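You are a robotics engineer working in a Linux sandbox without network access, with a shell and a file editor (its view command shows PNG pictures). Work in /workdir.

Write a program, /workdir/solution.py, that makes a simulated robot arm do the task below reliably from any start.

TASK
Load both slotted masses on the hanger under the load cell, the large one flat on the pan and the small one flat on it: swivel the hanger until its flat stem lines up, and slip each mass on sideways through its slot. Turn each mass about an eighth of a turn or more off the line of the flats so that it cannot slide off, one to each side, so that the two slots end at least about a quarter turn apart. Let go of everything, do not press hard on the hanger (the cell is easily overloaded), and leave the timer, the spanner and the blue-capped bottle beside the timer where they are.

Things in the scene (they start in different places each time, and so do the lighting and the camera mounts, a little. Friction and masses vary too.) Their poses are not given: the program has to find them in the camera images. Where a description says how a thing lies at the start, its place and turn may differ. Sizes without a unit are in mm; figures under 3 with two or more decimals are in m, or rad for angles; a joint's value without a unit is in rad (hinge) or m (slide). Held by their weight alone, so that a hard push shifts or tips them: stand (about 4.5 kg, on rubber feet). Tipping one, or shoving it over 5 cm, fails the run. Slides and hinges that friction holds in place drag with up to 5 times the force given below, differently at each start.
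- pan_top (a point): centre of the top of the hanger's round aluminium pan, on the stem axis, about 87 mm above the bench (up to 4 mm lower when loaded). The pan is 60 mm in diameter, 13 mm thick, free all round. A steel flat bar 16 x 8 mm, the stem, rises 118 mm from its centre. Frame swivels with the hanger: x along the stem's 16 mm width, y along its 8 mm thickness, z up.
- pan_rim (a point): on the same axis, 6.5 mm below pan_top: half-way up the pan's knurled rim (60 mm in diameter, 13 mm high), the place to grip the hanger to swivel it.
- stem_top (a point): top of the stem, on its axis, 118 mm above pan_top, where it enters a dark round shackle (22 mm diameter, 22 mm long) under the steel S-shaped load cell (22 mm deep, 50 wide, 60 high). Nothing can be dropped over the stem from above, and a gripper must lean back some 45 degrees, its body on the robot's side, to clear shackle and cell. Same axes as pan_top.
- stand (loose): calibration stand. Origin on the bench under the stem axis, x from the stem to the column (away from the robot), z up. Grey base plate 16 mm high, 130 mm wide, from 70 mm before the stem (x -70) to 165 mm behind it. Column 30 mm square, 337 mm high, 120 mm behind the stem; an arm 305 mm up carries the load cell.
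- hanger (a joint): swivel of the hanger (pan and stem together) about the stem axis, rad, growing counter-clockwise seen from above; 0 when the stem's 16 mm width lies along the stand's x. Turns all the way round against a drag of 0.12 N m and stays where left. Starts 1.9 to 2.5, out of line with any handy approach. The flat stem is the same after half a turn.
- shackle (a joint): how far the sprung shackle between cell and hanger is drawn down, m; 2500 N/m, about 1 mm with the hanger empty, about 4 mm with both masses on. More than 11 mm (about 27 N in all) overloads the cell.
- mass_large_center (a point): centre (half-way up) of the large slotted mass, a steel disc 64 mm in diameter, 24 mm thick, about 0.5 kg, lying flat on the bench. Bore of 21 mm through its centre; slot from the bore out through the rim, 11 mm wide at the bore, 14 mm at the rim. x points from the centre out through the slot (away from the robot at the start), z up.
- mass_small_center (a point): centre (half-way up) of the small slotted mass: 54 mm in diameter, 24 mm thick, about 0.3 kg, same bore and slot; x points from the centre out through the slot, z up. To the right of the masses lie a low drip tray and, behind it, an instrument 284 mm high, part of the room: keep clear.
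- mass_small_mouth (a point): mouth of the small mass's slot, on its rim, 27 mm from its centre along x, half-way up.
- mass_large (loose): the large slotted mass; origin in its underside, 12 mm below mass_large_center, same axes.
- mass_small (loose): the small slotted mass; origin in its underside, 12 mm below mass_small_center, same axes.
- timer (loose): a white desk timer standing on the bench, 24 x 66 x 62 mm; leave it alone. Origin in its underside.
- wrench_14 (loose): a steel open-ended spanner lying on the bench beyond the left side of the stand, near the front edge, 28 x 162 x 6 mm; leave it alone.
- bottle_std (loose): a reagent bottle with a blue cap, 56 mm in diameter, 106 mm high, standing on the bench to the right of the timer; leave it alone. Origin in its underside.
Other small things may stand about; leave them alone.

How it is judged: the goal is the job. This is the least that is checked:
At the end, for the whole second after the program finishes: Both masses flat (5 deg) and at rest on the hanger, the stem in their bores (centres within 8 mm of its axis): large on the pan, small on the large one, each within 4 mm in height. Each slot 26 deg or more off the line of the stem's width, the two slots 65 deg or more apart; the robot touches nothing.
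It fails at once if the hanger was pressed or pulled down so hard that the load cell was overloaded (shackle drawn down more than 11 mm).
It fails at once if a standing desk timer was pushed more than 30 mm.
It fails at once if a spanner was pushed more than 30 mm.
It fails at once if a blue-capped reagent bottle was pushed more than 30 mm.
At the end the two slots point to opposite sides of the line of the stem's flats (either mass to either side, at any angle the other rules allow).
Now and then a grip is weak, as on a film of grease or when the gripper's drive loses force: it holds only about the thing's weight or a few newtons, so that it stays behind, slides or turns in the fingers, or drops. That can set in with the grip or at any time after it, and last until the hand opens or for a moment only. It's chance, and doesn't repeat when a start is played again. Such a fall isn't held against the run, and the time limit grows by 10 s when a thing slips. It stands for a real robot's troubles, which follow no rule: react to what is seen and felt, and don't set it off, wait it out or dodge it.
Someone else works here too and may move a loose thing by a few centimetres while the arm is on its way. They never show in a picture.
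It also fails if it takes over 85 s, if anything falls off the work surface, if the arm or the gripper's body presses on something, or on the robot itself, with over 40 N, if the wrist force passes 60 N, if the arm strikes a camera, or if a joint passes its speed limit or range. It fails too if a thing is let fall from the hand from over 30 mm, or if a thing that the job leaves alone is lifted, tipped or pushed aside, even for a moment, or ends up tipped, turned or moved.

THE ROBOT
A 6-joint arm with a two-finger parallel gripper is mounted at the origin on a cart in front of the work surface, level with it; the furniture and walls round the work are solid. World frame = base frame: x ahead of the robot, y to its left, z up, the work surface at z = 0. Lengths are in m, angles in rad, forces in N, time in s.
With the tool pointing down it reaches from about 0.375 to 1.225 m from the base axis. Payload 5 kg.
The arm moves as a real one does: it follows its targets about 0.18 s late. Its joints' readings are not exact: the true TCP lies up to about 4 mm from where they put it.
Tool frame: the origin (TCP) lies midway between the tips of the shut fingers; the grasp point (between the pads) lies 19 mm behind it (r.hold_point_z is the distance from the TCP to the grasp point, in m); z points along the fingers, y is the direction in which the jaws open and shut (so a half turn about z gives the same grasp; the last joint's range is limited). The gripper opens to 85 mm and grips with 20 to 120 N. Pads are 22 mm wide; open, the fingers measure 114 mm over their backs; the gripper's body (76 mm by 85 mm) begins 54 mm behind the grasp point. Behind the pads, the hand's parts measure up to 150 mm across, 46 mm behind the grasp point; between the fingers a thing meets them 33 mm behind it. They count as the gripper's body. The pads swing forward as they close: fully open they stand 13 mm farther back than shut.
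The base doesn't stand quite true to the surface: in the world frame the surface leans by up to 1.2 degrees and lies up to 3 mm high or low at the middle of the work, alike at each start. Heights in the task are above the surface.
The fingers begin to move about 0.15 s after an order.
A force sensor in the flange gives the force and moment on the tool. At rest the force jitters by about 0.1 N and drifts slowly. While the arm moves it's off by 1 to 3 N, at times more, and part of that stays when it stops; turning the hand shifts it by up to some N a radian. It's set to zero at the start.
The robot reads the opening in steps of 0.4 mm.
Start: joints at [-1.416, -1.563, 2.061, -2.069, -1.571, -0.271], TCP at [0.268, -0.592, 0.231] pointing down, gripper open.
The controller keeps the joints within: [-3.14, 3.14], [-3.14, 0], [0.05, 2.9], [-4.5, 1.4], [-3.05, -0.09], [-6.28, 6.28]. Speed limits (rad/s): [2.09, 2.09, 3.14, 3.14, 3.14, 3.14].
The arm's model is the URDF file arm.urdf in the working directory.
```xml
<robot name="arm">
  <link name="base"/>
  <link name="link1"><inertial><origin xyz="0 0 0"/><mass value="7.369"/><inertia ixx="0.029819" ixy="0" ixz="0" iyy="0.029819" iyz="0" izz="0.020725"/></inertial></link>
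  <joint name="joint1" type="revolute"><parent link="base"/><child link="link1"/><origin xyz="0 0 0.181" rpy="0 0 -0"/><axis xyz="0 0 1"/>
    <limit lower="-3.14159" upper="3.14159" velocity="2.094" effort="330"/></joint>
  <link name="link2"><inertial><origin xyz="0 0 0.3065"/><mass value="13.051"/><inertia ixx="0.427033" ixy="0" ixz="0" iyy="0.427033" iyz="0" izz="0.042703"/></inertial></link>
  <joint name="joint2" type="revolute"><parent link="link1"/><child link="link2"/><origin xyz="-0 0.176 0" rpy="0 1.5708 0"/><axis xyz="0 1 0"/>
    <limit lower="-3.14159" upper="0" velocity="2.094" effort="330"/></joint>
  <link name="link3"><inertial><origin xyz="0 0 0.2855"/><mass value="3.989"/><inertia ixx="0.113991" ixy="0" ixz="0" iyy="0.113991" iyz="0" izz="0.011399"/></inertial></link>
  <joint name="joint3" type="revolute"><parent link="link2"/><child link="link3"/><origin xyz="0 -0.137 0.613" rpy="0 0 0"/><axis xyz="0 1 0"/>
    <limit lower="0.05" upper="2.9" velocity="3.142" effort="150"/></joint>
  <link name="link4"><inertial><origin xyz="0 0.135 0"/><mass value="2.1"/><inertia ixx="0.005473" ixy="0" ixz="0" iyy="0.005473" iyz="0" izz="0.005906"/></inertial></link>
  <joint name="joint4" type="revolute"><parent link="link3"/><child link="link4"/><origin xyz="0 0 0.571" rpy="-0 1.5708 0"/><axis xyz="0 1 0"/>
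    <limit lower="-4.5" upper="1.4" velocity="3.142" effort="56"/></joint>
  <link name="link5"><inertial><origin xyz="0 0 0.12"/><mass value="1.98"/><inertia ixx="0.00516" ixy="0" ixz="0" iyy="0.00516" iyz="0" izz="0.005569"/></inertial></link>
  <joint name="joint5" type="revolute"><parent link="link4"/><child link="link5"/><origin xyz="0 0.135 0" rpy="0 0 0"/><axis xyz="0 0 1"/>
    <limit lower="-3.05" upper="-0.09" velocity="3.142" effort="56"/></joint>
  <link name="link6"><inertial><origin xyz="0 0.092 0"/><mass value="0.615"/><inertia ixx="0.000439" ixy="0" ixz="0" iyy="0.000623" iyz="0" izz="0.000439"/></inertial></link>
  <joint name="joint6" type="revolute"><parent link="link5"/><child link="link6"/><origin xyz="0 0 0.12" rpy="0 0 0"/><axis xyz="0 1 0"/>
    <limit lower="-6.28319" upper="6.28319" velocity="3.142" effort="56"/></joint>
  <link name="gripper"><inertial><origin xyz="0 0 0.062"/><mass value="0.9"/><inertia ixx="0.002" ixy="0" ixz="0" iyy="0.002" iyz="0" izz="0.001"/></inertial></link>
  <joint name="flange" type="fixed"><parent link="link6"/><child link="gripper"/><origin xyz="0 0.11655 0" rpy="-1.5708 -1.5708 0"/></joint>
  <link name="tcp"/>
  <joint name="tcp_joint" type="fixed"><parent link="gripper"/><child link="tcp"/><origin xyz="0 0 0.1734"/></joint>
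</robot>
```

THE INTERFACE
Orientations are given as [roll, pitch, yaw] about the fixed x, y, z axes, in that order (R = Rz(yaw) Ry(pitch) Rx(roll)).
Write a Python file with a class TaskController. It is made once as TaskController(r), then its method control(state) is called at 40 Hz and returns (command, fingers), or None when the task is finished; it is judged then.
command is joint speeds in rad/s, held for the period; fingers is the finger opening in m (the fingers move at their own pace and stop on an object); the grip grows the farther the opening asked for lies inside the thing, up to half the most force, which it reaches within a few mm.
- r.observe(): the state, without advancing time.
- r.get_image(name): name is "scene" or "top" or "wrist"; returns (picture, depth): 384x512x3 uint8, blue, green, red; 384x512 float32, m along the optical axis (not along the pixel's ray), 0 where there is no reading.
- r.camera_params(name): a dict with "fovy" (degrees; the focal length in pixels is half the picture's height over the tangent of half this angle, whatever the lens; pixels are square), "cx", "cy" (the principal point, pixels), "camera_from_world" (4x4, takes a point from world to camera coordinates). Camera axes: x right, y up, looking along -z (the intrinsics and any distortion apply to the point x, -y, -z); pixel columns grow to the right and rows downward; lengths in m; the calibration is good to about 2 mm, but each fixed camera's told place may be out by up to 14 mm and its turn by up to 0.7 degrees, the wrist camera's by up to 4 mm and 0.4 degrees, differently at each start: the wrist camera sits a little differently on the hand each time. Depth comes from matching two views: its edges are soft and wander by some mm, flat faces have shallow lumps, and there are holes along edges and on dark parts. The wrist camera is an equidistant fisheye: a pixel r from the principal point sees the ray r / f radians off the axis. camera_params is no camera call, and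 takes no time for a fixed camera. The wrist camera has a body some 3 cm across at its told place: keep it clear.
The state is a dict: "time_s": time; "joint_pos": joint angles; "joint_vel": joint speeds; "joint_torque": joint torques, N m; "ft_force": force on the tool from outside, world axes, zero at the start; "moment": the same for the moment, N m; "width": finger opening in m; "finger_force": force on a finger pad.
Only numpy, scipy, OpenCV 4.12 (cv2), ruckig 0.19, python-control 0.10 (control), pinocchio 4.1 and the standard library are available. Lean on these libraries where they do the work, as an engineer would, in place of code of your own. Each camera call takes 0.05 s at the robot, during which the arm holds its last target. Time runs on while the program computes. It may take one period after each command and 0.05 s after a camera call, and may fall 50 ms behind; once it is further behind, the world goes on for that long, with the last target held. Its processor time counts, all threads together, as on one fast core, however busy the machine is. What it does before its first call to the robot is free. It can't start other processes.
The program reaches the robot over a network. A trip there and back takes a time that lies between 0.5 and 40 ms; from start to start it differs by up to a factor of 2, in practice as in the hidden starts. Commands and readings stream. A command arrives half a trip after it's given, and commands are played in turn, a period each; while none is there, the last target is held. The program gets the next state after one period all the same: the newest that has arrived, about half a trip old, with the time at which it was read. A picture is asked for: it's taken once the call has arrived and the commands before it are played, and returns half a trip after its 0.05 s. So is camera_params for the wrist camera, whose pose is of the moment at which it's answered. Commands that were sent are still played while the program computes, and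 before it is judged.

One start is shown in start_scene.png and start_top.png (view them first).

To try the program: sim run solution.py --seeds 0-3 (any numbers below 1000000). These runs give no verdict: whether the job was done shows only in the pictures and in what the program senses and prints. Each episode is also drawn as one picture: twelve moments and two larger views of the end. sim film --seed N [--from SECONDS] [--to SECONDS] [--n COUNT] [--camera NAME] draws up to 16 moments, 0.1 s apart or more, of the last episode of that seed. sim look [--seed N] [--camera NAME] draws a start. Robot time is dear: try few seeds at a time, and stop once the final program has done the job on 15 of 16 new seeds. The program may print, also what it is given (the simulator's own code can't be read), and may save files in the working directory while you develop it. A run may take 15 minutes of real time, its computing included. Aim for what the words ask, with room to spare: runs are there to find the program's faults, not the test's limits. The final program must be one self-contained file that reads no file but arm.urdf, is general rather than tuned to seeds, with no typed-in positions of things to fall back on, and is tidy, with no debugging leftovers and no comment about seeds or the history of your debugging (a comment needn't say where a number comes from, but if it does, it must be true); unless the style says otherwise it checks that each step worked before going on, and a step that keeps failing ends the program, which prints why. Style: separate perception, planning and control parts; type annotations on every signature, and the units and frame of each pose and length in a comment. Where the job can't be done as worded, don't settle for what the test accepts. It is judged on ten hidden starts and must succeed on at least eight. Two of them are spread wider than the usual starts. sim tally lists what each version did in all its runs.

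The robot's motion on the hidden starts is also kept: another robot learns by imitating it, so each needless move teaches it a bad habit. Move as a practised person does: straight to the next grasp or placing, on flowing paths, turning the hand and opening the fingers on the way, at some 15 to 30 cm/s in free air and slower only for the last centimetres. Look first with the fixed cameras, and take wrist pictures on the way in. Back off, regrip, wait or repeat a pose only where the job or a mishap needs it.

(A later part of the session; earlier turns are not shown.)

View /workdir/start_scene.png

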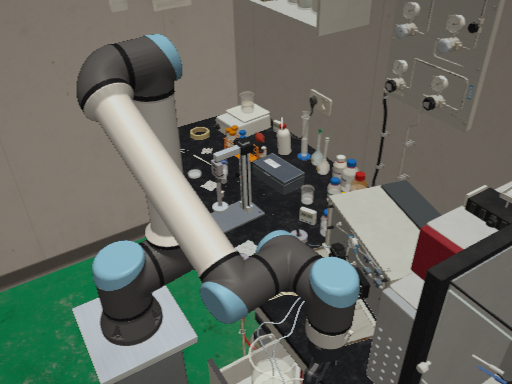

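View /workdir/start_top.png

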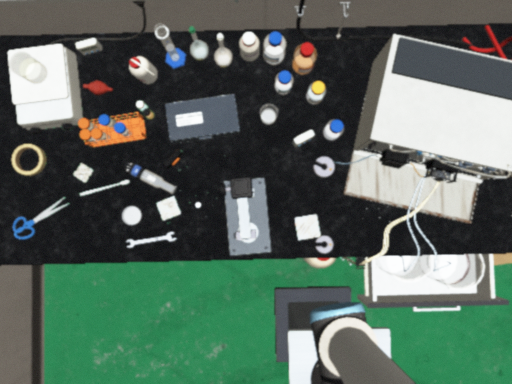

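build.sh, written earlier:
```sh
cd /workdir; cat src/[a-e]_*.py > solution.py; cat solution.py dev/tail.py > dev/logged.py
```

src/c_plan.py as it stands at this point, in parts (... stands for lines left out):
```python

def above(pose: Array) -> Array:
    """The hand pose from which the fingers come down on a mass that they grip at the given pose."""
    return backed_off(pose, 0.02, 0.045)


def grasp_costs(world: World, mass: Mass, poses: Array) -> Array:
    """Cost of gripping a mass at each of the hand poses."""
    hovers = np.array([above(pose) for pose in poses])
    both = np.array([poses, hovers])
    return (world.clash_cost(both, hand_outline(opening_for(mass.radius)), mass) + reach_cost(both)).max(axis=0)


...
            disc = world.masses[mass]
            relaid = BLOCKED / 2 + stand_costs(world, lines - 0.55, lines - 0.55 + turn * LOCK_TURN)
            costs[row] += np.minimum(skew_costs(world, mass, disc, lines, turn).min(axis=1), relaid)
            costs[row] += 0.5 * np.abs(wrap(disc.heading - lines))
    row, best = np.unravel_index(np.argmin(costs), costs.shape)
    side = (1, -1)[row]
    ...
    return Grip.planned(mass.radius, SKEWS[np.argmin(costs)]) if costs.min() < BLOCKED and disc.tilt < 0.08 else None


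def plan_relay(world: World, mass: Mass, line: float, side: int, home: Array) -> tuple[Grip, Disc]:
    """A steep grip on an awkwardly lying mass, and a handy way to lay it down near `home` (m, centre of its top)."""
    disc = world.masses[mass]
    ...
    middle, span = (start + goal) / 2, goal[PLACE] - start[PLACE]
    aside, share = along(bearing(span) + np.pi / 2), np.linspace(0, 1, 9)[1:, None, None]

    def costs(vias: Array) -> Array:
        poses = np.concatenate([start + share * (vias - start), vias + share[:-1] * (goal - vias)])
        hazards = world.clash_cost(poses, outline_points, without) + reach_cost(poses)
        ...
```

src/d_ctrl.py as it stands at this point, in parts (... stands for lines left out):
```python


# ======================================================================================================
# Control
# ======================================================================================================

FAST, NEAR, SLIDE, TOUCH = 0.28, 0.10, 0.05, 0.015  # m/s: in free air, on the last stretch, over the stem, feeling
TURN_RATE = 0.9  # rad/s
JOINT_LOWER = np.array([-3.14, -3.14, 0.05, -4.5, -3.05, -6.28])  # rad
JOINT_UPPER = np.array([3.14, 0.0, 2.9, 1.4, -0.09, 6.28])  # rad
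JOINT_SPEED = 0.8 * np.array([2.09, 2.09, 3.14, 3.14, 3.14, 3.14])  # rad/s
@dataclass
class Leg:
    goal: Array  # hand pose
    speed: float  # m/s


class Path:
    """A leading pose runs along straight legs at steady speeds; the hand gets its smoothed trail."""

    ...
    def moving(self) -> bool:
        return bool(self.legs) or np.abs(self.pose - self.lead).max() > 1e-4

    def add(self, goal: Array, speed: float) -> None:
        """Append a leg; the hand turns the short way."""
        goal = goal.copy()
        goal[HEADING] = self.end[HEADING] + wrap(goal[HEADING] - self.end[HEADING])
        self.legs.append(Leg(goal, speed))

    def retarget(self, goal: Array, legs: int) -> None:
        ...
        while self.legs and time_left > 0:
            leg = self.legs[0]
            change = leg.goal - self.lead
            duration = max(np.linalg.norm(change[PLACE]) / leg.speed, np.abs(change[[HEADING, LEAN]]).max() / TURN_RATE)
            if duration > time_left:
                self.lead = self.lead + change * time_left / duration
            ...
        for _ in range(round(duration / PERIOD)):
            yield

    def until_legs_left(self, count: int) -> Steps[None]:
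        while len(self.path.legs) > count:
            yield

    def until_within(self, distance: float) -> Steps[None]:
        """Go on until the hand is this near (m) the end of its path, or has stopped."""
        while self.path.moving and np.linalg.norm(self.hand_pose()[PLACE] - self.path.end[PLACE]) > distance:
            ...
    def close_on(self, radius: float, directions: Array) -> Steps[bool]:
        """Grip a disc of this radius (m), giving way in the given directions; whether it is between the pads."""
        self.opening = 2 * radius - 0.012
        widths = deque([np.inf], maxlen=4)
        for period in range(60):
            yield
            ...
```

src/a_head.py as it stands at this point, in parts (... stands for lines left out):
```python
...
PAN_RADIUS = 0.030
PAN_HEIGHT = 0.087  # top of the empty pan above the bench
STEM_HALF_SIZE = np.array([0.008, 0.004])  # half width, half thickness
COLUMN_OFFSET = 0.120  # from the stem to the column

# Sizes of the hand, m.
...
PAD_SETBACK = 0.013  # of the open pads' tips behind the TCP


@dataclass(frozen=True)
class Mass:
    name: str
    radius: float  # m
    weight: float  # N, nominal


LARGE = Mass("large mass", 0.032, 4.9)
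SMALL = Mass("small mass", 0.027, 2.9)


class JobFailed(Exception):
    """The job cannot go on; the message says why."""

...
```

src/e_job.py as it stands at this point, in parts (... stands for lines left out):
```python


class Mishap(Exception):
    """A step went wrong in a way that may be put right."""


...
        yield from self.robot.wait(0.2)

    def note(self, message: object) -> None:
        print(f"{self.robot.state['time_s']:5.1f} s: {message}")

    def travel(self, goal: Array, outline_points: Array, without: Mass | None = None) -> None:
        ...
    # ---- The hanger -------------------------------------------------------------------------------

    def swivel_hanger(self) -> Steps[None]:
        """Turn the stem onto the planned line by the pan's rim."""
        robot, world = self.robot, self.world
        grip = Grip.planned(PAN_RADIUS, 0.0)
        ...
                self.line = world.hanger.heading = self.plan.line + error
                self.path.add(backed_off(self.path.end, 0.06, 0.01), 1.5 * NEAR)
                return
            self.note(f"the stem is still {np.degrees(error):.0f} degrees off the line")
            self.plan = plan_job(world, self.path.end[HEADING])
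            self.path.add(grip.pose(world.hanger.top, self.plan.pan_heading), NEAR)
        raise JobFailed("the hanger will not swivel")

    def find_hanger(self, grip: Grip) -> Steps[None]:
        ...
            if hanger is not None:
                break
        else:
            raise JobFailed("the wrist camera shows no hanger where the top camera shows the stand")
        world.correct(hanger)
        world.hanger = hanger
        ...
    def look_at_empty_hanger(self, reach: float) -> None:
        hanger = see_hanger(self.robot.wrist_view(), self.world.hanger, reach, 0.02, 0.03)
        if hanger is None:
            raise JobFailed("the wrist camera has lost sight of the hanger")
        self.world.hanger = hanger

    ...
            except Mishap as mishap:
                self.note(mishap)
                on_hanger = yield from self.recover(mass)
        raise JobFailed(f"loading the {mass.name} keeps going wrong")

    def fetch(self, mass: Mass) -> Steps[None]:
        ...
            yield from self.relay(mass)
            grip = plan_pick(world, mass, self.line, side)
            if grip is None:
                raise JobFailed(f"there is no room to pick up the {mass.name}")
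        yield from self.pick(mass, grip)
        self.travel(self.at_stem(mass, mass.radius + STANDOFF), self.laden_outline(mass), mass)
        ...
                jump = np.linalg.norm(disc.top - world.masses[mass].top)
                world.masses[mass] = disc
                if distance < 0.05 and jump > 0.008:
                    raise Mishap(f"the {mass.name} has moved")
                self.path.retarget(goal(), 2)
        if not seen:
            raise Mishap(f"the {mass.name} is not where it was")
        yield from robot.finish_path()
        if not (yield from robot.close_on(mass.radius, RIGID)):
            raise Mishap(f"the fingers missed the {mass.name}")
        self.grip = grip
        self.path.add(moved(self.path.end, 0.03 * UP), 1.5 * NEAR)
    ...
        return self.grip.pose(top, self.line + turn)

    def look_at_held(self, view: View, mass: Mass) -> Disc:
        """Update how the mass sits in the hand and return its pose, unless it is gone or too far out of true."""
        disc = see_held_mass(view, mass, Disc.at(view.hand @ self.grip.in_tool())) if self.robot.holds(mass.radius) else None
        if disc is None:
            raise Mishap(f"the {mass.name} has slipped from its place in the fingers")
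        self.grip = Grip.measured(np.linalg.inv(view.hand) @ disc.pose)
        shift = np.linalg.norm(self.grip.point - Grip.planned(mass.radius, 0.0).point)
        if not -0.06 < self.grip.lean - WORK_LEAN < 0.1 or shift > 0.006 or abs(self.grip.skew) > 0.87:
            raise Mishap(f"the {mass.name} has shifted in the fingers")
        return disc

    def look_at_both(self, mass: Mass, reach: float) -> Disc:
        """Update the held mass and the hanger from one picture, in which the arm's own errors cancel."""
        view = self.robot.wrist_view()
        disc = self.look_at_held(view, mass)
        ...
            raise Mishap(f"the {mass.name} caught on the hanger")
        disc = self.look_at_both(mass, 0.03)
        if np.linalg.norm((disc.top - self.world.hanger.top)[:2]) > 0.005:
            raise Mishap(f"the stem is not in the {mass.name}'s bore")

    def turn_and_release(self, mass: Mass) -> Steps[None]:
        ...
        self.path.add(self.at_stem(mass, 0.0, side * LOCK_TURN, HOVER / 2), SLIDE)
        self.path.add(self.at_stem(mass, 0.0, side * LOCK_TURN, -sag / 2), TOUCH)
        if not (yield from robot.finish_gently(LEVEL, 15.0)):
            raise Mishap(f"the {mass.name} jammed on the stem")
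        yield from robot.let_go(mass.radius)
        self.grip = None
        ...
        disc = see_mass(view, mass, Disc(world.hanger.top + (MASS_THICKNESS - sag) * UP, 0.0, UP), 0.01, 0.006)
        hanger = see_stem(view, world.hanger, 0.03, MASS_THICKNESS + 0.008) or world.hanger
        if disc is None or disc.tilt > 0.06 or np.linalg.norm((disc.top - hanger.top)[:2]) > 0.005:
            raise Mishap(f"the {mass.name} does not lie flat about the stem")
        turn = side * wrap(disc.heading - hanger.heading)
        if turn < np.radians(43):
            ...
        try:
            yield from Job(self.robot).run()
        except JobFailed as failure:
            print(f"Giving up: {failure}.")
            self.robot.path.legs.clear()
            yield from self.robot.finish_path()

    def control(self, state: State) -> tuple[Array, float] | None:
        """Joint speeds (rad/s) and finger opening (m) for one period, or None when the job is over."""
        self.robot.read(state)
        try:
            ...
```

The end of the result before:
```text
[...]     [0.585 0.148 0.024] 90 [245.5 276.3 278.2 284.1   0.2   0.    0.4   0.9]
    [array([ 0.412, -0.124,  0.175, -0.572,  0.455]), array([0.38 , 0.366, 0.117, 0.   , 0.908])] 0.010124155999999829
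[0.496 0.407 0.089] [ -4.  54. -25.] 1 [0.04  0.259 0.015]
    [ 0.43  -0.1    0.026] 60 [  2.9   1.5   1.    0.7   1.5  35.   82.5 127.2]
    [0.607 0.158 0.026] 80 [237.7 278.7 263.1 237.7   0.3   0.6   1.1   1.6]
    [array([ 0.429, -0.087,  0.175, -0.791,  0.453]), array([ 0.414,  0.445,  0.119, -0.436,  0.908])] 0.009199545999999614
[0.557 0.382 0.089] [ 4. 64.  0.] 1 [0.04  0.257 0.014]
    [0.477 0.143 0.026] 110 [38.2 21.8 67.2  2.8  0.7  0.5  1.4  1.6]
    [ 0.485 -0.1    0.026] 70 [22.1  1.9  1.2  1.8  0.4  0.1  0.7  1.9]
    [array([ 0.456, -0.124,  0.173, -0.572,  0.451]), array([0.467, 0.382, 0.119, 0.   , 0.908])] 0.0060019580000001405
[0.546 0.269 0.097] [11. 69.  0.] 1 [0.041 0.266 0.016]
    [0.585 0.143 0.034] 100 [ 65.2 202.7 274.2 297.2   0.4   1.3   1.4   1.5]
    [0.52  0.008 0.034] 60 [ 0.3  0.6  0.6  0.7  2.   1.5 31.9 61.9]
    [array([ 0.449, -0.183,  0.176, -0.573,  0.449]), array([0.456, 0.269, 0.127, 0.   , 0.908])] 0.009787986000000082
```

```bash
cd /workdir; cat > dev/go.sh <<'E'
cd /workdir; sh dev/build.sh; sim run dev/logged.py --seeds $1 | tee dev/last.txt
if [ -n "$2" ]; then python dev/show.py $(grep -o '/workdir/data/run.*pkl' dev/last.txt | tail -1); fi
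E
sh dev/go.sh 0-0 1
```

View /workdir/pics/plot.png

View /workdir/pics/sheet.png

```text
seed 0: ran (26.09 s, 0.11 s of it while the program computed)
  peaks (forces smoothed over 0.04 s; joint_speed as a share of its limit): {'wrist_N': 20.9, 'joint_speed': 0.6}
  printed:
     15.7 s: the large mass is on, its slot +51 degrees off the line
     24.1 s: the small mass is on, its slot -52 degrees off the line
    LOG /workdir/data/run_16327.48.pkl
seed 0 drawn, picture: /workdir/pics/film_11_0.png
1 run
0.00 mount_correction 0 [ 0.00196205 -0.00250723  0.00211827]  [10ms]
0.00 plan_job 0 line 53 swivel -61 pan 10 side 1  [16ms]
0.00 plan_route 0 [[0.45, -0.2, 0.18, -0.49, 0.45], [0.46, 0.24, 0.14, 0.17, 0.91]]  [12ms]
3.01 see_hanger 1 None  [0ms]
3.27 see_hanger 2 top [547.3 252.9 102.4] h 129.3 tilt 0.0  [24ms]
3.29 plan_job 2 line -2 swivel 49 pan 10 side 1  [16ms]
3.82 see_hanger 3 top [545.  257.1 101.2] h 126.5 tilt 0.0  [7ms]
4.34 see_hanger 4 top [546.7 255.  100.8] h 126.7 tilt 0.0  [14ms]
6.94 see_hanger 5 top [547.2 253.9 101.6] h 176.2 tilt 0.0  [14ms]
6.94 plan_pick 5 pt [  3.8   0.  -17.9] lean 52.0 skew 30.0  [4ms]
6.94 plan_route 5 [[0.48, 0.06, 0.08, 1.22, 0.91]]  [0ms]
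7.72 see_mass 6 None  [0ms]
8.09 see_mass 7 None  [5ms]
8.50 see_mass 8 top [492.5  79.1  37.6] h 107.3 tilt 0.5  [22ms]
9.40 plan_route 8 [[0.52, 0.17, 0.17, 0.38, 0.91], [0.48, 0.26, 0.13, -0.59, 0.91]]  [8ms]
10.00 see_held_mass 9 top [494.5  84.7  65.9] h 101.9 tilt 0.6 pt [  3.4  -0.2 -16.8] lean 52.0 skew 27.8 [13ms]
10.55 see_held_mass 10 top [508.8 123.7 112. ] h 79.2 tilt 0.8 pt [  3.5  -0.2 -16.5] lean 51.9 skew 28.4 [10ms]
10.55 see_hanger 10 top [544.9 253.4 101.8] h -3.5 tilt 0.0  [12ms]
12.38 see_held_mass 11 top [489.6 256.3 129.7] h -2.5 tilt 0.5 pt [  3.4  -0.1 -16.8] lean 51.9 skew 28.9 [16ms]
12.38 see_hanger 11 top [547.2 255.1 100. ] h -2.1 tilt 0.0  [16ms]
13.45 see_held_mass 12 top [544.1 255.3 127.5] h -3.4 tilt 0.8 pt [  3.6  -0.3 -16.5] lean 51.8 skew 27.6 [17ms]
13.45 see_hanger 12 top [547.5 254.7 100. ] h -2.1 tilt 0.0  [16ms]
15.68 see_mass 13 top [546.2 254.3 122.8] h 47.9 tilt 0.3  [14ms]
15.68 plan_pick 13 pt [  3.8   0.  -15.7] lean 52.0 skew 30.0  [0ms]
15.68 plan_route 13 [[0.57, 0.18, 0.18, 0.81, 0.91], [0.58, 0.09, 0.08, 1.22, 0.91]]  [4ms]
16.55 see_mass 14 None  [4ms]
16.96 see_mass 15 top [584.3 109.9  38.6] h 97.8 tilt 0.3  [19ms]
17.31 see_mass 16 top [584.2 109.2  38.3] h 97.6 tilt 0.4  [20ms]
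18.16 plan_route 16 [[0.53, 0.18, 0.18, 0.3, 0.91], [0.48, 0.26, 0.15, -0.57, 0.91]]  [11ms]
18.76 see_held_mass 17 top [581.4 114.   68.3] h 94.3 tilt 0.4 pt [  3.6  -0.2 -14.9] lean 51.8 skew 29.9 [12ms]
19.06 see_held_mass 18 top [570.3 130.3  97.3] h 83.8 tilt 0.3 pt [  3.6  -0.2 -14.9] lean 51.8 skew 30.3 [16ms]
19.06 see_hanger 18 top [545.4 253.2 123.2] h -5.9 tilt 0.0  [16ms]
21.03 see_held_mass 19 top [495.6 255.1 151.1] h -4.9 tilt 0.8 pt [  3.5  -0.1 -15.1] lean 52.2 skew 30.7 [15ms]
21.03 see_hanger 19 top [547.2 255.1 121.5] h -3.9 tilt 0.0  [16ms]
21.98 see_held_mass 20 top [543.7 255.3 149.3] h -5.5 tilt 0.9 pt [  3.7  -0.3 -14.9] lean 51.7 skew 29.1 [16ms]
21.98 see_hanger 20 top [547.7 254.7 121.5] h -3.0 tilt 0.0  [16ms]
24.12 see_mass 21 top [547.  255.8 143.1] h -55.1 tilt 0.7  [15ms]
gaps [(0.1, 0.13)] t0 0.1
```

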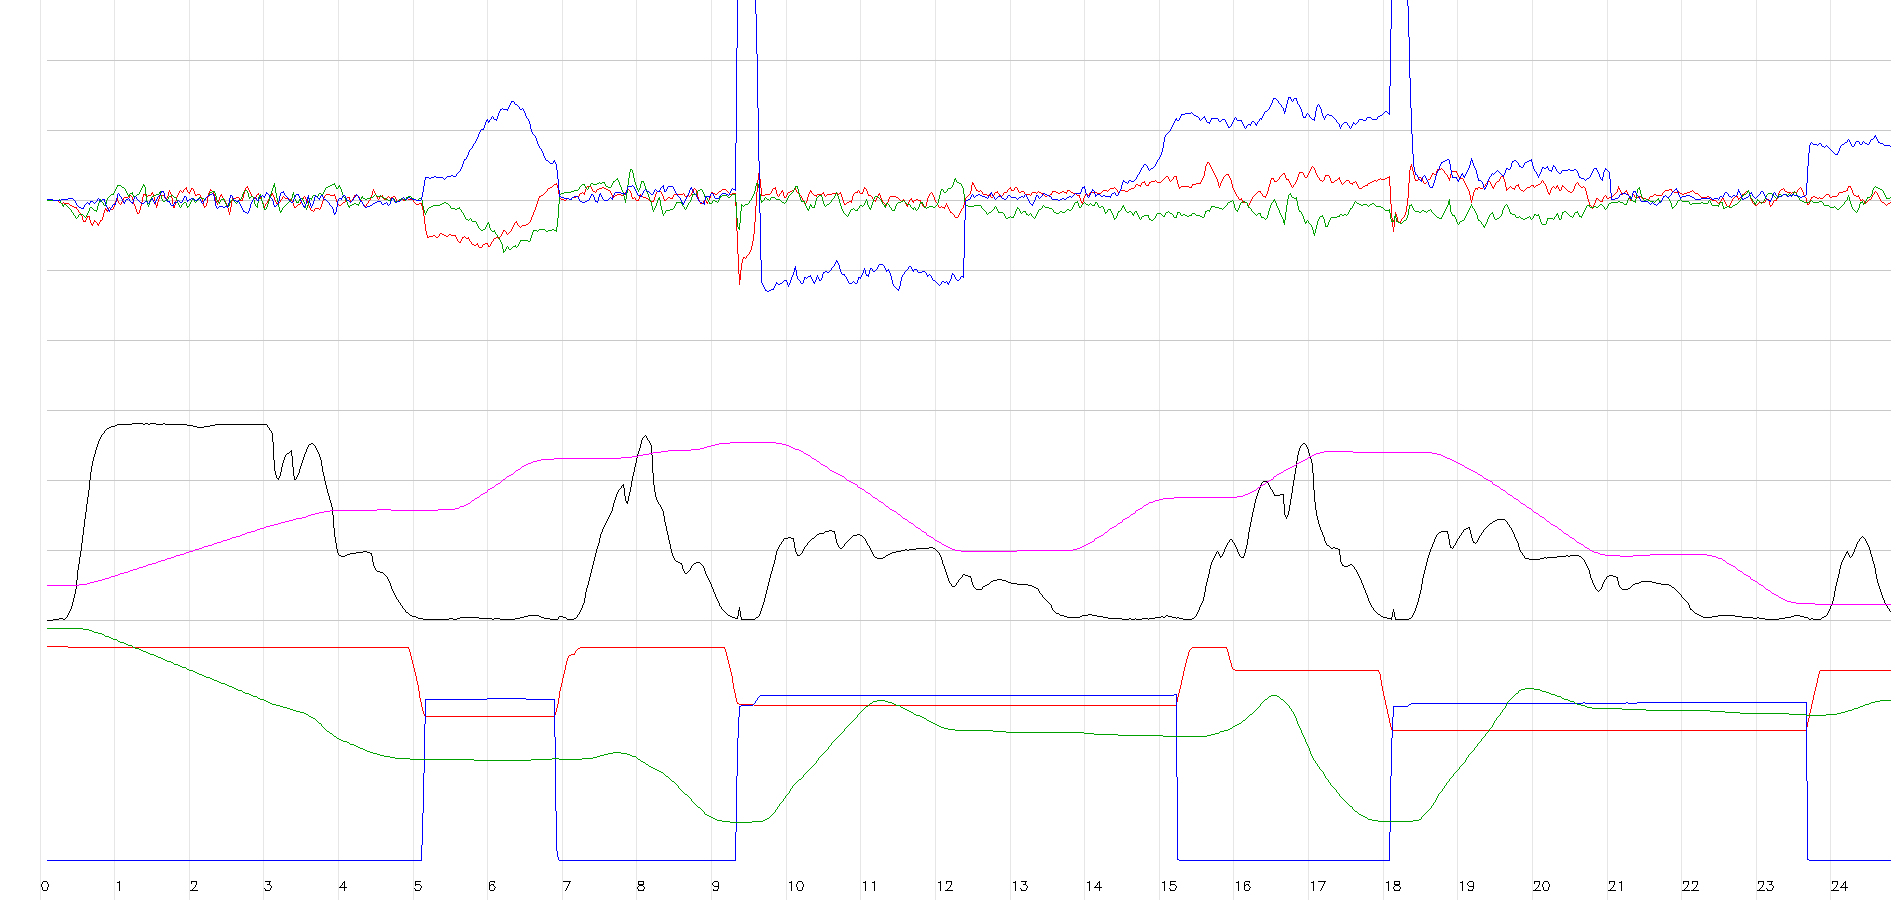

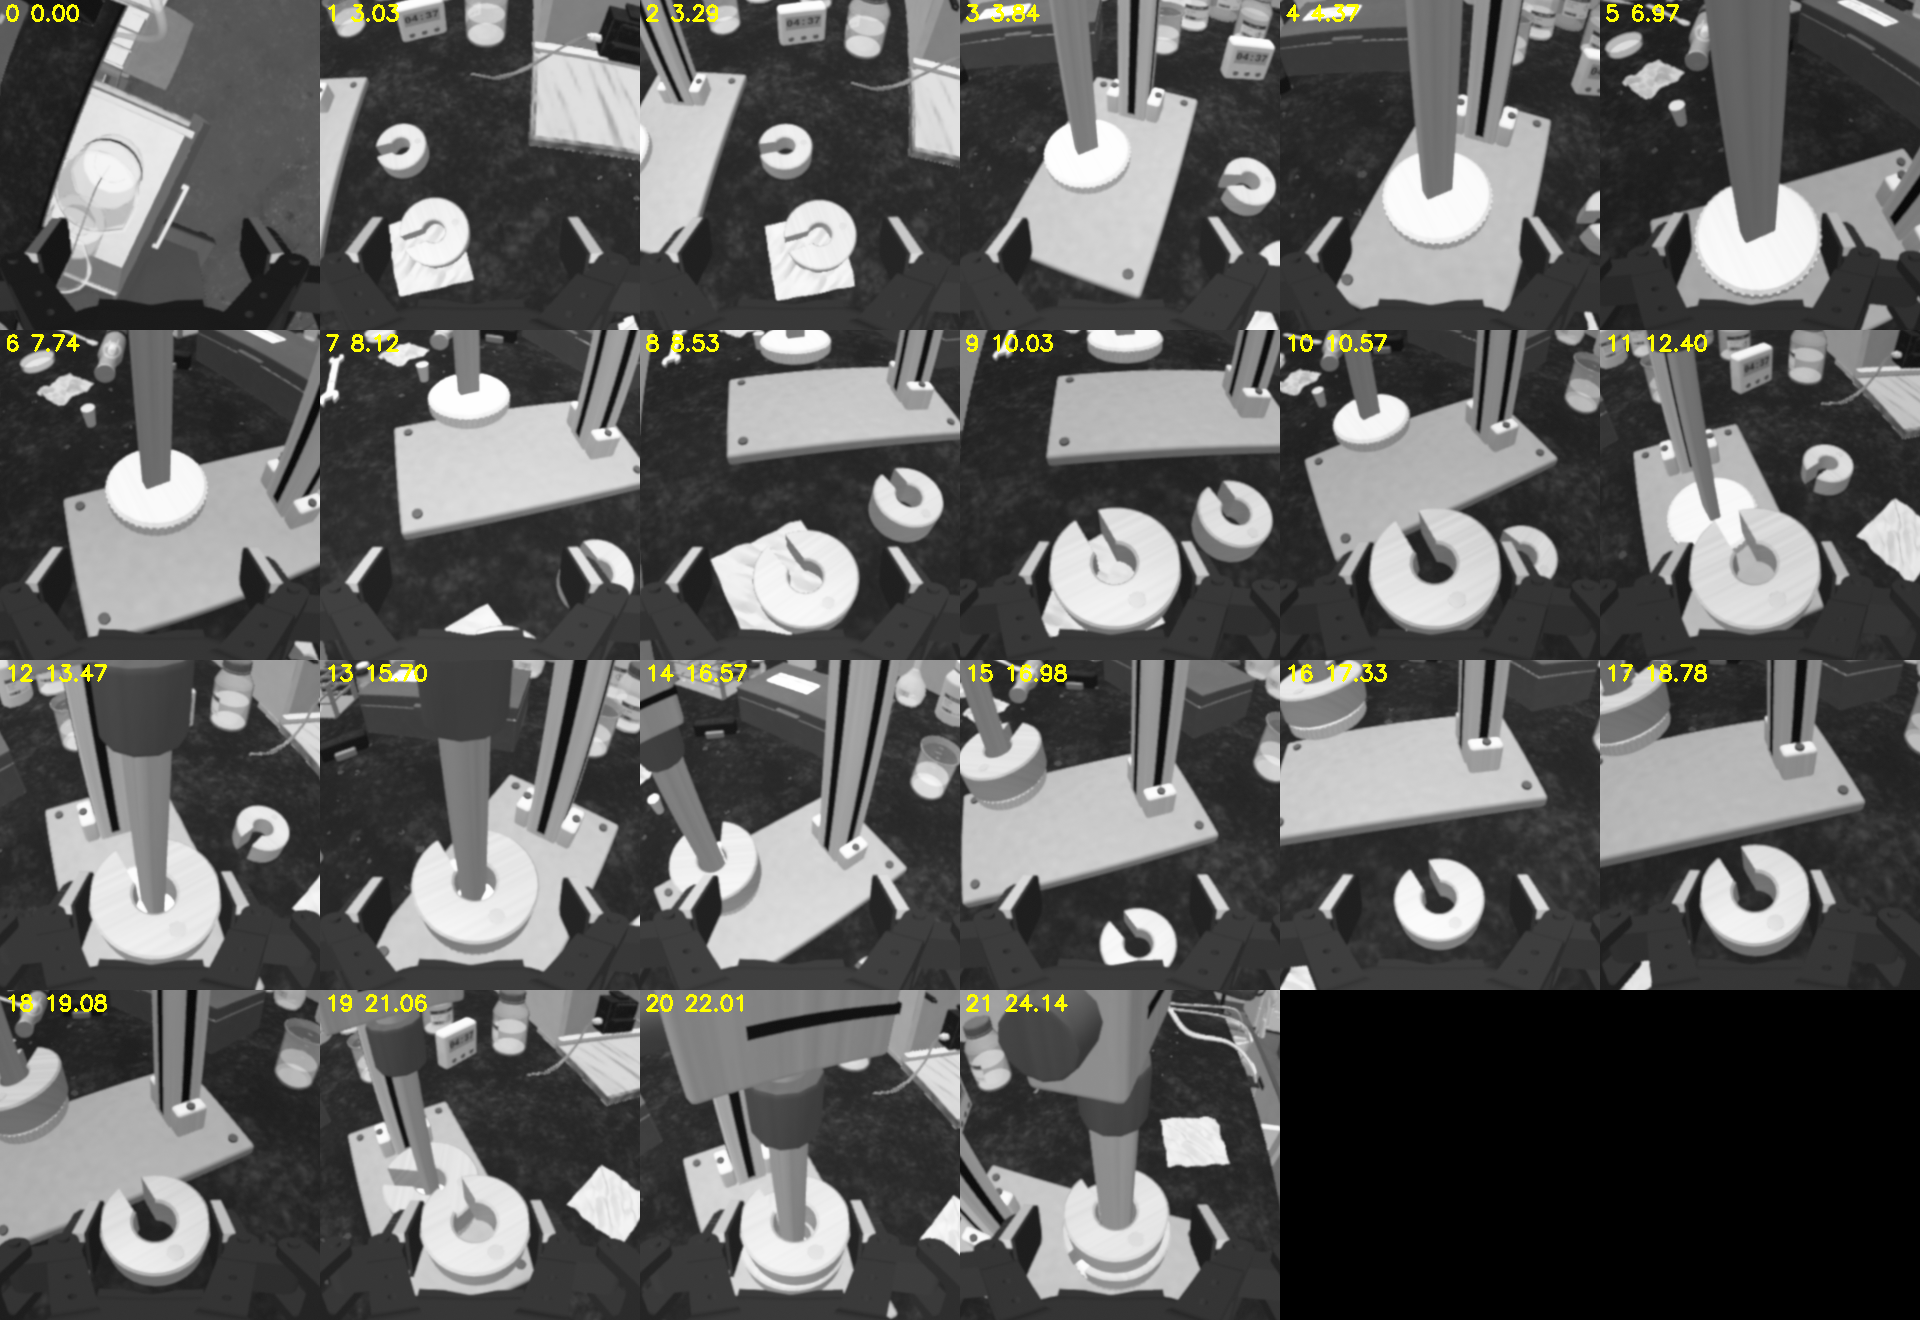

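```bash
cd /workdir; python - <<'E'
s=open('src/c_plan.py').read()
s=s.replace("return backed_off(pose, 0.02, 0.045)","return backed_off(pose, 0.035, 0.055)")
s=s.replace("costs[row] += 0.5 * np.abs(wrap(disc.heading - lines))","costs[row] += 0.9 * np.abs(wrap(disc.heading - lines))")
s=s.replace('''    hovers = np.array([above(pose) for pose in poses])
    both = np.array([poses, hovers])
    return (world.clash_cost(both, hand_outline(opening_for(mass.radius)), mass) + reach_cost(both)).max(axis=0)''','''    descent = np.linspace(poses, [above(pose) for pose in poses], 3)
    return (world.clash_cost(descent, hand_outline(opening_for(mass.radius)), mass) + reach_cost(descent)).max(axis=0)''')
s=s.replace('''def plan_relay(''','''def plan_regrip(world: World, mass: Mass, final_heading: float) -> Grip:
    """The best grip with which to turn a mass that lies on the hanger until its slot has this heading (rad)."""
    heading = final_heading + wrap(world.masses[mass].heading - final_heading)
    costs = stand_costs(world, heading - SKEWS, final_heading - SKEWS) + np.abs(SKEWS - 0.55)
    if costs.min() > BLOCKED:
        raise JobFailed(f"the {mass.name} lies on the hanger with its slot out of the hand's reach")
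    return Grip.planned(mass.radius, SKEWS[np.argmin(costs)])


def plan_relay(''')
old=s[s.index("    def costs(vias"):]
s=s.replace(old,'''    def hazards(poses: Array) -> Array:
        return world.clash_cost(poses, outline_points, without) + reach_cost(poses)

    def costs(vias: Array) -> Array:
        on_the_way = hazards(np.concatenate([start + share * (vias - start), vias + share[:-1] * (goal - vias)]))
        length = np.linalg.norm(vias[:, PLACE] - start[PLACE], axis=1) + np.linalg.norm(vias[:, PLACE] - goal[PLACE], axis=1)
        return on_the_way.max(axis=0) + on_the_way.mean(axis=0) + 25 * length

    if costs(middle[None])[0] < 25 * np.linalg.norm(span) + min(hazards(np.array([start, goal])).max(), 2.0) + 1.5:
        return [goal]
    vias = np.array([moved(middle, side * aside + rise * UP) for side in (0, -0.03, 0.03, -0.06, 0.06, -0.1, 0.1)
                     for rise in (0, 0.03, 0.07)])
    return [vias[np.argmin(costs(vias))], goal]
''')
open('src/c_plan.py','w').write(s)

s=open('src/d_ctrl.py').read()
s=s.replace('''FAST, NEAR, SLIDE, TOUCH = 0.28, 0.10, 0.05, 0.015  # m/s: in free air, on the last stretch, over the stem, feeling
TURN_RATE = 0.9  # rad/s
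''','''@dataclass(frozen=True)
class Pace:
    speed: float  # m/s
    turn_rate: float  # rad/s


FAST = Pace(0.28, 1.2)  # in free air
LEAVING = Pace(0.16, 1.0)
NEAR = Pace(0.10, 0.9)  # on the last stretch
ENGAGED = Pace(0.05, 0.9)  # about the stem
TOUCH = Pace(0.012, 0.3)
''').replace("# ======================================================================================================\n\n@dataclass","# ======================================================================================================\n\n@dataclass")
s=s.replace("    speed: float  # m/s\n\n\nclass Path","    pace: Pace\n\n\nclass Path").replace("goal: Array, speed: float","goal: Array, pace: Pace").replace("Leg(goal, speed)","Leg(goal, pace)")
s=s.replace("max(np.linalg.norm(change[PLACE]) / leg.speed, np.abs(change[[HEADING, LEAN]]).max() / TURN_RATE)","max(np.linalg.norm(change[PLACE]) / leg.pace.speed,\n                           np.abs(change[[HEADING, LEAN]]).max() / leg.pace.turn_rate)")
old=s[s.index("    def until_legs_left"):s.index("    def until_within")]
s=s.replace(old,'''    def in_sight(self, point: Array) -> bool:
        """Whether the point (m) lies well inside the wrist picture, beyond the fingers or between them."""
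        camera = self.arm.tool_pose(self.state["joint_pos"]) @ self.mount
        column, row = self.wrist_lens.project(transform(np.linalg.inv(camera), point)) - self.wrist_lens.centre
        return bool(abs(column) < 200 and -160 < row < (75 if abs(column) < 35 else 20))

    def until_in_sight(self, point: Array, distance: float) -> Steps[None]:
        """Go on until the point (m) is in sight and the hand within `distance` (m) of it, or the hand has stopped."""
        while self.path.moving and not (np.linalg.norm(self.hand_pose()[PLACE] - point) < distance and self.in_sight(point)):
            yield

''')
old=s[s.index("        widths = deque"):s.index("    def holds")]
s=s.replace(old,'''        for _ in range(32):
            yield
            self.give_way(directions)
            if self.state["finger_force"] > 30.0 or self.empty:
                break
        return self.holds(radius)

    @property
    def empty(self) -> bool:
        """Whether the fingers have closed as far as they were asked to."""
        return self.state["width"] < self.opening + 0.002

''')
open('src/d_ctrl.py','w').write(s)
E
cat > src/e_job.py <<'E'


# ======================================================================================================
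# The job
# ======================================================================================================

ANY_WAY, LEVEL, RIGID = np.eye(3), np.diag([1.0, 1.0, 0.0]), np.zeros((3, 3))  # projections for `Robot.give_way`


class Mishap(Exception):
    """A step went wrong in a way that may be put right."""


class Job:
    def __init__(self, robot: Robot) -> None:
        self.robot, self.path = robot, robot.path
        self.world = World(Survey(robot.first_top_view))
        self.world.hanger.heading = self.world.stand_heading + 2.2  # the middle of its starting range, until seen
        self.plan = plan_job(self.world, 0.0)
        self.line = self.plan.line  # rad, heading along which the masses slide on
        self.grip: Grip | None = None  # of the mass in the hand, as last seen

    def run(self) -> Steps[None]:
        yield from self.approach_hanger()
        yield from self.swivel_hanger()
        for mass in (LARGE, SMALL):
            yield from self.load(mass)
        yield from self.robot.finish_path()

    def note(self, message: object) -> None:
        print(f"{self.robot.state['time_s']:5.1f} s: {message}")

    def travel(self, goal: Array, mass: Mass | None = None) -> None:
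        """Add the legs that lead through free air to the hand pose, with this mass in the hand or with none."""
        goal = goal.copy()
        goal[HEADING] = self.path.end[HEADING] + wrap(goal[HEADING] - self.path.end[HEADING])
        outline_points = hand_outline(self.robot.opening)
        if mass is not None:
            underside = mass.radius * along(np.arange(12) * np.pi / 6) - MASS_THICKNESS * UP
            outline_points = np.vstack([hand_outline(2 * mass.radius), transform(self.grip.in_tool(), underside)])
        for pose in plan_route(self.world, self.path.end, goal, outline_points, mass):
            self.path.add(pose, FAST)

    # ---- The hanger -------------------------------------------------------------------------------

    def at_pan(self) -> Array:
        """Hand pose for gripping the pan's rim."""
        return Grip.planned(PAN_RADIUS, 0.0).pose(self.world.hanger.top, self.plan.pan_heading)

    def approach_hanger(self) -> Steps[None]:
        """Set off for the pan, place things with the wrist camera on the way, settle the plan and close in."""
        robot, world = self.robot, self.world
        self.travel(backed_off(self.at_pan(), 0.085, 0.03))
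        for distance in (0.3, 0.16, 0.0):
            yield from robot.until_in_sight(world.hanger.top + 0.06 * UP, distance)
            view = robot.wrist_view()
            hanger = see_hanger(view, world.hanger, 0.07, 0.025, 0.04)
            if hanger is not None:
                break
        else:
            raise JobFailed("the wrist camera shows no hanger where the top camera shows the stand")
        world.correct(hanger)
        world.hanger = hanger
        for mass in (LARGE, SMALL):
            yield
            world.masses[mass] = see_mass(view, mass, world.masses[mass], 0.055, 0.01) or world.masses[mass]
        yield
        self.plan = plan_job(world, self.plan.pan_heading)
        self.path.retarget(backed_off(self.at_pan(), 0.07, 0.02), 1)
        self.path.add(self.at_pan(), NEAR)
        for distance in (0.085, 0.04):
            yield from robot.until_within(distance)
            self.look_at_empty_hanger()
            self.path.retarget(self.at_pan(), 2)

    def look_at_empty_hanger(self) -> None:
        hanger = see_hanger(self.robot.wrist_view(), self.world.hanger, 0.055, 0.02, 0.03)
        if hanger is None:
            raise JobFailed("the wrist camera has lost sight of the hanger")
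        self.world.hanger = hanger

    def swivel_hanger(self) -> Steps[None]:
        """Turn the stem onto the planned line by the pan's rim."""
        robot, world = self.robot, self.world
        for _ in range(4):
            yield from robot.finish_path()
            robot.sense.tare()
            if (yield from robot.close_on(PAN_RADIUS, ANY_WAY)):
                turned = self.path.end.copy()
                turned[HEADING] += self.plan.swivel + wrap(self.plan.line - world.hanger.heading - self.plan.swivel, np.pi)
                self.path.add(turned, ENGAGED)
                yield from robot.finish_gently(ANY_WAY, 16.0)
            yield from robot.let_go(PAN_RADIUS)
            self.look_at_empty_hanger()
            error = wrap(world.hanger.heading - self.plan.line, np.pi)
            if abs(error) < 0.15:
                self.line = world.hanger.heading = self.plan.line + error
                self.path.add(backed_off(self.path.end, 0.055, 0.01), LEAVING)
                return
            self.note(f"the stem is still {np.degrees(error):.0f} degrees off the line")
            self.plan = plan_job(world, self.path.end[HEADING])
            self.path.add(self.at_pan(), NEAR)
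        raise JobFailed("the hanger will not swivel")

    # ---- Loading a mass ---------------------------------------------------------------------------

    def load(self, mass: Mass) -> Steps[None]:
        """Put the mass on the hanger and turn it off the line, going on from wherever a mishap leaves it."""
        home = self.world.masses[mass].top.copy()
        for _ in range(6):
            try:
                for _ in self.attempt(mass, home):
                    yield
                    if self.grip is not None and self.robot.empty:
                        raise Mishap(f"the {mass.name} has left the fingers")
                return
            except Mishap as mishap:
                self.note(mishap)
                yield from self.recover(mass)
        raise JobFailed(f"loading the {mass.name} keeps going wrong")

    def attempt(self, mass: Mass, home: Array) -> Steps[None]:
        """One go at loading the mass; `home` (m) is a place on the bench with room for it."""
        world, side = self.world, self.plan.sides[mass]
        if world.masses[mass].top[2] < world.hanger.top[2]:
            if plan_pick(world, mass, self.line, side) is None:
                yield from self.relay(mass, home)
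            grip = plan_pick(world, mass, self.line, side)
            if grip is None:
                raise JobFailed(f"there is no room to pick up the {mass.name}")
            yield from self.pick(mass, grip)
            yield from self.carry_and_slide_on(mass)
            yield from self.turn_and_release(mass)
        elif self.fault_in_lie(mass):
            yield from self.grip_on_hanger(mass)
            yield from self.turn_and_release(mass)
        disc = world.masses.pop(mass)
        self.note(f"the {mass.name} is on, its slot {np.degrees(wrap(disc.heading - world.hanger.heading)):+.0f} degrees off the line")
        world.hanger.top[2], self.line = disc.top[2], world.hanger.heading

    def pick(self, mass: Mass, grip: Grip) -> Steps[None]:
        """Grip the mass on the bench, following it with the wrist camera on the way in, and lift it."""
        robot, world = self.robot, self.world

        def goal() -> Array:
            return grip.pose(world.masses[mass].top, world.masses[mass].heading)

        def follow() -> float:
            """Look for the mass: how far (m) it is from where it was thought to be, infinite if it is not seen."""
            disc = see_mass(robot.wrist_view(), mass, world.masses[mass], 0.055, 0.01)
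            if disc is None:
                return np.inf
            known, world.masses[mass] = world.masses[mass], disc
            return float(np.linalg.norm(disc.top - known.top))

        robot.opening = opening_for(mass.radius)
        self.travel(above(goal()))
        for distance in (0.16, 0.085, 0.0):
            yield from robot.until_in_sight(world.masses[mass].top, distance)
            if np.isfinite(follow()):
                break
            yield
        else:
            raise Mishap(f"the {mass.name} is not where it was")
        if grasp_costs(world, mass, goal()[None])[0] > 2 * BLOCKED:
            raise Mishap(f"the {mass.name} now lies where the planned grip has no room")
        self.path.retarget(above(goal()), 1)
        self.path.add(goal(), NEAR)
        yield from robot.until_within(0.05)
        if follow() > 0.008:
            self.path.stop_at(robot.hand_pose())
            raise Mishap(f"the {mass.name} has moved")
        self.path.retarget(goal(), 2)
        robot.sense.tare()
        if not (yield from robot.finish_gently(RIGID, 10.0)):
            raise Mishap(f"the hand met something on its way down to the {mass.name}")
        if not (yield from robot.close_on(mass.radius, ANY_WAY)):
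            raise Mishap(f"the fingers missed the {mass.name}")
        self.grip = grip
        self.path.add(moved(self.path.end, 0.03 * UP), LEAVING)

    def at_stem(self, short: float, heading: float, height: float = HOVER) -> Array:
        """Hand pose with the held mass `short` of the stem's axis, `height` over its seat (m), at this heading (rad)."""
        return self.grip.pose(self.world.hanger.top + (MASS_THICKNESS + height) * UP - short * along(self.line), heading)

    def off_stem(self) -> float:
        """Level distance (m) from the hand's reference point to the stem's axis."""
        return float(np.linalg.norm((self.robot.hand_pose()[PLACE] - self.world.hanger.top)[:2]))

    def look_at_held(self, view: View, mass: Mass) -> Disc:
        """Update how the mass sits in the hand and return its pose, unless it is gone or too far out of true."""
        disc = see_held_mass(view, mass, Disc.at(view.hand @ self.grip.in_tool()))
        if disc is None:
            raise Mishap(f"the {mass.name} has slipped from its place in the fingers")
        grip = Grip.measured(np.linalg.inv(view.hand) @ disc.pose)
        shift = np.linalg.norm(grip.point - Grip.planned(mass.radius, 0.0).point)
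        if not -0.06 < grip.lean - WORK_LEAN < 0.1 or shift > 0.006 or abs(grip.skew) > 0.85:
            raise Mishap(f"the {mass.name} has shifted in the fingers")
        self.grip = grip
        return disc

    def look_at_both(self, mass: Mass) -> Disc:
        """Update the held mass and the hanger from one picture, in which the arm's own errors cancel."""
        view, world = self.robot.wrist_view(), self.world
        disc = self.look_at_held(view, mass)
        hanger = see_hanger(view, world.hanger, 0.055, 0.0035, MASS_THICKNESS + HOVER + 0.008)
        if hanger is None:
            raise Mishap("the wrist camera has lost sight of the stem")
        world.hanger = hanger
        return disc

    def carry_and_slide_on(self, mass: Mass) -> Steps[None]:
        """Bring the held mass before the stem and slide it on, giving way sideways, until the stem is in the bore."""
        robot, world = self.robot, self.world
        self.travel(self.at_stem(mass.radius + STANDOFF, self.line), mass)
        yield from robot.wait(0.55)
        self.look_at_held(robot.wrist_view(), mass)
        yield from robot.until_within(0.07)
        for _ in range(3):
            self.look_at_both(mass)
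            self.line = world.hanger.heading
            self.path.retarget(self.at_stem(mass.radius + STANDOFF, self.line), 1)
            self.path.add(self.at_stem(mass.radius + 0.018, self.line), NEAR)
            self.path.add(self.at_stem(0.0, self.line), ENGAGED)
            yield from robot.until_within(mass.radius + 0.026)
            self.look_at_both(mass)
            inserted = self.at_stem(0.0, self.line)
            if np.linalg.norm((inserted - self.path.end)[PLACE]) < 0.006 and abs(world.hanger.heading - self.line) < 0.12:
                self.path.retarget(inserted, 3)
                robot.sense.tare()
                across = along(self.line + np.pi / 2)
                if (yield from robot.finish_gently(np.outer(across, across), 10.0)):
                    return
            self.note(f"the {mass.name}'s slot does not meet the stem")
            self.path.stop_at(robot.hand_pose())
            self.path.add(moved(self.path.end, (self.off_stem() - mass.radius - STANDOFF) * along(self.line)), NEAR)
            yield from robot.finish_path()
        raise Mishap(f"the {mass.name} will not go over the stem")

    def turn_and_release(self, mass: Mass) -> Steps[None]:
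        """Turn the held mass about the stem, set it down, let go and check how it lies."""
        robot, world = self.robot, self.world
        disc = self.look_at_both(mass)
        if np.linalg.norm((disc.top - world.hanger.top)[:2]) > 0.006:
            raise Mishap(f"the stem is not in the {mass.name}'s bore")
        locked = world.hanger.heading + self.plan.sides[mass] * LOCK_TURN
        self.path.add(self.at_stem(0.0, disc.heading), ENGAGED)
        self.path.add(self.at_stem(0.0, locked, HOVER / 2), ENGAGED)
        self.path.add(self.at_stem(0.0, locked, -mass.weight / SHACKLE_STIFFNESS), TOUCH)
        if not (yield from robot.finish_gently(LEVEL, 14.0)):
            raise Mishap(f"the {mass.name} jammed on the stem")
        self.grip = None
        yield from robot.let_go(mass.radius)
        self.path.add(backed_off(self.path.end, 0.055, 0.015), LEAVING)
        yield from robot.wait(0.4)
        fault = self.fault_in_lie(mass) if self.look_on_hanger(robot.wrist_view(), mass) else "does not show on the hanger"
        if fault:
            raise Mishap(f"the {mass.name} {fault}")

    def look_on_hanger(self, view: View, mass: Mass) -> bool:
        """Update the stem and a mass that lies on its seat on the hanger; whether the mass is seen there."""
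        world = self.world
        world.hanger = see_stem(view, world.hanger, 0.04, MASS_THICKNESS + 0.008) or world.hanger
        disc = see_mass(view, mass, Disc(world.hanger.top + MASS_THICKNESS * UP, 0.0, UP), 0.03, 0.006)
        if disc is not None:
            world.masses[mass] = disc
        return disc is not None

    def fault_in_lie(self, mass: Mass) -> str:
        """What is wrong with the way the mass lies on the hanger; empty if nothing is."""
        disc, hanger = self.world.masses[mass], self.world.hanger
        turn = self.plan.sides[mass] * wrap(disc.heading - hanger.heading)
        if disc.tilt > 0.06 or np.linalg.norm((disc.top - hanger.top)[:2]) > 0.005:
            return "does not lie flat about the stem"
        return f"is turned only {np.degrees(turn):.0f} degrees off the line" if turn < np.radians(44) else ""

    # ---- Putting things right ---------------------------------------------------------------------

    def recover(self, mass: Mass) -> Steps[None]:
        """Set down whatever is still in the hand, let go, and find where the mass now lies."""
        robot, world = self.robot, self.world
        last_seen = robot.hand_pose()[PLACE] if self.grip is not None else world.masses[mass].top
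        self.path.legs.clear()
        yield from robot.finish_path()
        if self.grip is not None and not robot.empty:
            if self.off_stem() < 0.015:
                robot.sense.tare()
                self.path.add(moved(self.path.end, -HOVER * UP), TOUCH)
                yield from robot.finish_gently(LEVEL, 4.0)
            else:
                if self.off_stem() < mass.radius + STANDOFF:
                    self.path.add(moved(self.path.end, (self.off_stem() - mass.radius - STANDOFF) * along(self.line)), NEAR)
                yield from self.lower_onto_bench(mass, world.masses[mass])
            last_seen = robot.hand_pose()[PLACE]
        self.grip = None
        yield from robot.let_go(mass.radius)
        yield from self.search(mass, last_seen)

    def lower_onto_bench(self, mass: Mass, place: Disc) -> Steps[None]:
        """Bring the held mass to the place and lower it until it touches, however it hangs in the fingers."""
        pose = self.grip.pose(place.top + 0.001 * UP, place.heading)
        self.travel(moved(pose, 0.022 * UP), mass)
        yield from self.robot.finish_path()
        yield from self.robot.wait(0.2)
        self.robot.sense.tare()
        self.path.add(pose, TOUCH)
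        yield from self.robot.finish_gently(RIGID, mass.weight)

    def search(self, mass: Mass, near: Array) -> Steps[None]:
        """Find the mass on the hanger, below the given point (m) or anywhere on the bench, from ever wider views."""
        robot, world = self.robot, self.world
        below = np.append(near[:2], world.level + 0.035)
        heading = self.path.end[HEADING]
        sights = Grip.planned(PAN_RADIUS, 0.0)
        at_hanger = self.off_stem() < mass.radius + STANDOFF + 0.02
        self.path.add(backed_off(self.path.end, 0.06, 0.015) if at_hanger else above(self.path.end), LEAVING)
        vantages = [None,
                    backed_off(sights.pose(below, heading + (0.6 if heading < 0.8 else -0.5)), 0.08, 0.12),
                    backed_off(sights.pose(world.hanger.top, world.stand_heading - 0.6), 0.13, 0.1)]
        for vantage in vantages:
            if vantage is not None:
                self.travel(vantage)
            yield from robot.finish_path()
            view = robot.wrist_view()
            if at_hanger and self.look_on_hanger(view, mass):
                return
            disc = see_fallen_mass(view, mass, below, 0.09)
            if disc is None:
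                disc = Survey(robot.top_view()).find_masses((mass,)).get(mass)
                disc = disc and replace(disc, top=disc.top + world.bias)
            if disc is not None:
                world.masses[mass] = disc
                return
        raise JobFailed(f"the {mass.name} is nowhere to be seen lying flat")

    def relay(self, mass: Mass, home: Array) -> Steps[None]:
        """Lay an awkwardly placed mass down again near `home` (m), so that it can be picked up for loading."""
        self.note(f"the {mass.name} has to be laid handier first")
        grip, place = plan_relay(self.world, mass, self.line, self.plan.sides[mass], home)
        yield from self.pick(mass, grip)
        self.world.masses[mass] = place
        yield from self.lower_onto_bench(mass, place)
        self.grip = None
        yield from self.robot.let_go(mass.radius)
        self.path.add(above(self.path.end), LEAVING)

    def grip_on_hanger(self, mass: Mass) -> Steps[None]:
        """Take hold of a mass that lies on the hanger, lift it just clear and centre it on the stem."""
        robot, world = self.robot, self.world
        grip = plan_regrip(world, mass, world.hanger.heading + self.plan.sides[mass] * LOCK_TURN)
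        self.travel(backed_off(grip.pose(world.masses[mass].top, world.masses[mass].heading), 0.06, 0.015))
        yield from robot.until_within(0.01)
        self.look_on_hanger(robot.wrist_view(), mass)
        self.path.add(grip.pose(world.masses[mass].top, world.masses[mass].heading), NEAR)
        yield from robot.finish_path()
        robot.sense.tare()
        if not (yield from robot.close_on(mass.radius, ANY_WAY)):
            raise Mishap(f"the fingers missed the {mass.name}")
        self.grip = grip
        self.path.add(moved(self.path.end, (HOVER + mass.weight / SHACKLE_STIFFNESS) * UP), ENGAGED)
        yield from robot.finish_path()
        disc = self.look_at_both(mass)
        robot.sense.tare()
        self.path.add(self.at_stem(0.0, disc.heading), ENGAGED)
        if not (yield from robot.finish_gently(LEVEL, 10.0)):
            raise Mishap(f"the {mass.name} caught on the stem")


class TaskController:
    def __init__(self, r: Any) -> None:
        self.robot = Robot(r)
        self.steps = self.work()

    def work(self) -> Steps[None]:
        try:
            yield from Job(self.robot).run()
        except JobFailed as failure:
            print(f"Giving up: {failure}.")
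            self.robot.path.legs.clear()
            yield from self.robot.finish_path()

    def control(self, state: State) -> tuple[Array, float] | None:
        """Joint speeds (rad/s) and finger opening (m) for one period, or None when the job is over."""
        self.robot.read(state)
        try:
            next(self.steps)
        except StopIteration:
            return None
        return self.robot.command()
E
sed -i 's/^COLUMN_OFFSET = 0.120  # from the stem to the column/&\nSHACKLE_STIFFNESS = 2500.0  # N\/m/' src/a_head.py
sh dev/go.sh 1-4
```

```text
seed 1: ran (29.1 s, 0.09 s of it while the program computed)
  peaks (forces smoothed over 0.04 s; joint_speed as a share of its limit): {'wrist_N': 17.76, 'joint_speed': 0.79}
  printed:
     16.5 s: the large mass does not show on the hanger
     17.7 s: the large mass is on, its slot +56 degrees off the line
     23.0 s: the small mass's slot does not meet the stem
     27.4 s: the small mass is on, its slot -54 degrees off the line
    LOG /workdir/data/run_16704.22.pkl
seed 2: stopped at 17.69 s: the force at the wrist passed 60 N (17.69 s, 0.07 s of it while the program computed)
  peaks (forces smoothed over 0.04 s; joint_speed as a share of its limit): {'wrist_N': 60.6, 'joint_speed': 0.74}; upsets: ['mass_large was moved 19 mm at 9.4 s']
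  printed:
      9.6 s: the large mass now lies where the planned grip has no room
     10.8 s: the large mass has to be laid handier first
seed 3: ran (57.96 s, 0.14 s of it while the program computed)
  peaks (forces smoothed over 0.04 s; joint_speed as a share of its limit): {'wrist_N': 28.84, 'joint_speed': 0.8}; upsets: ['mass_large was moved 25 mm at 2.1 s']
  printed:
     12.3 s: the wrist camera has lost sight of the stem
     20.4 s: the wrist camera has lost sight of the stem
     28.2 s: the wrist camera has lost sight of the stem
     36.0 s: the wrist camera has lost sight of the stem
     43.7 s: the wrist camera has lost sight of the stem
     51.6 s: the wrist camera has lost sight of the stem
    Giving up: loading the large mass keeps going wrong.
    LOG /workdir/data/run_16826.44.pkl
seed 4: ran (66.68 s, 0.13 s of it while the program computed)
  peaks (forces smoothed over 0.04 s; joint_speed as a share of its limit): {'wrist_N': 32.9, 'joint_speed': 0.8}
  printed:
     13.6 s: the large mass has slipped from its place in the fingers
     22.8 s: the wrist camera has lost sight of the stem
     32.0 s: the wrist camera has lost sight of the stem
     41.2 s: the wrist camera has lost sight of the stem
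     50.4 s: the wrist camera has lost sight of the stem
     59.6 s: the wrist camera has lost sight of the stem
    Giving up: loading the large mass keeps going wrong.
    LOG /workdir/data/run_16866.33.pkl
seed 1 drawn, picture: /workdir/pics/film_15_1.png
seed 2 drawn, picture: /workdir/pics/film_15_2.png
seed 3 drawn, picture: /workdir/pics/film_15_3.png
seed 4 drawn, picture: /workdir/pics/film_15_4.png
4 run
```

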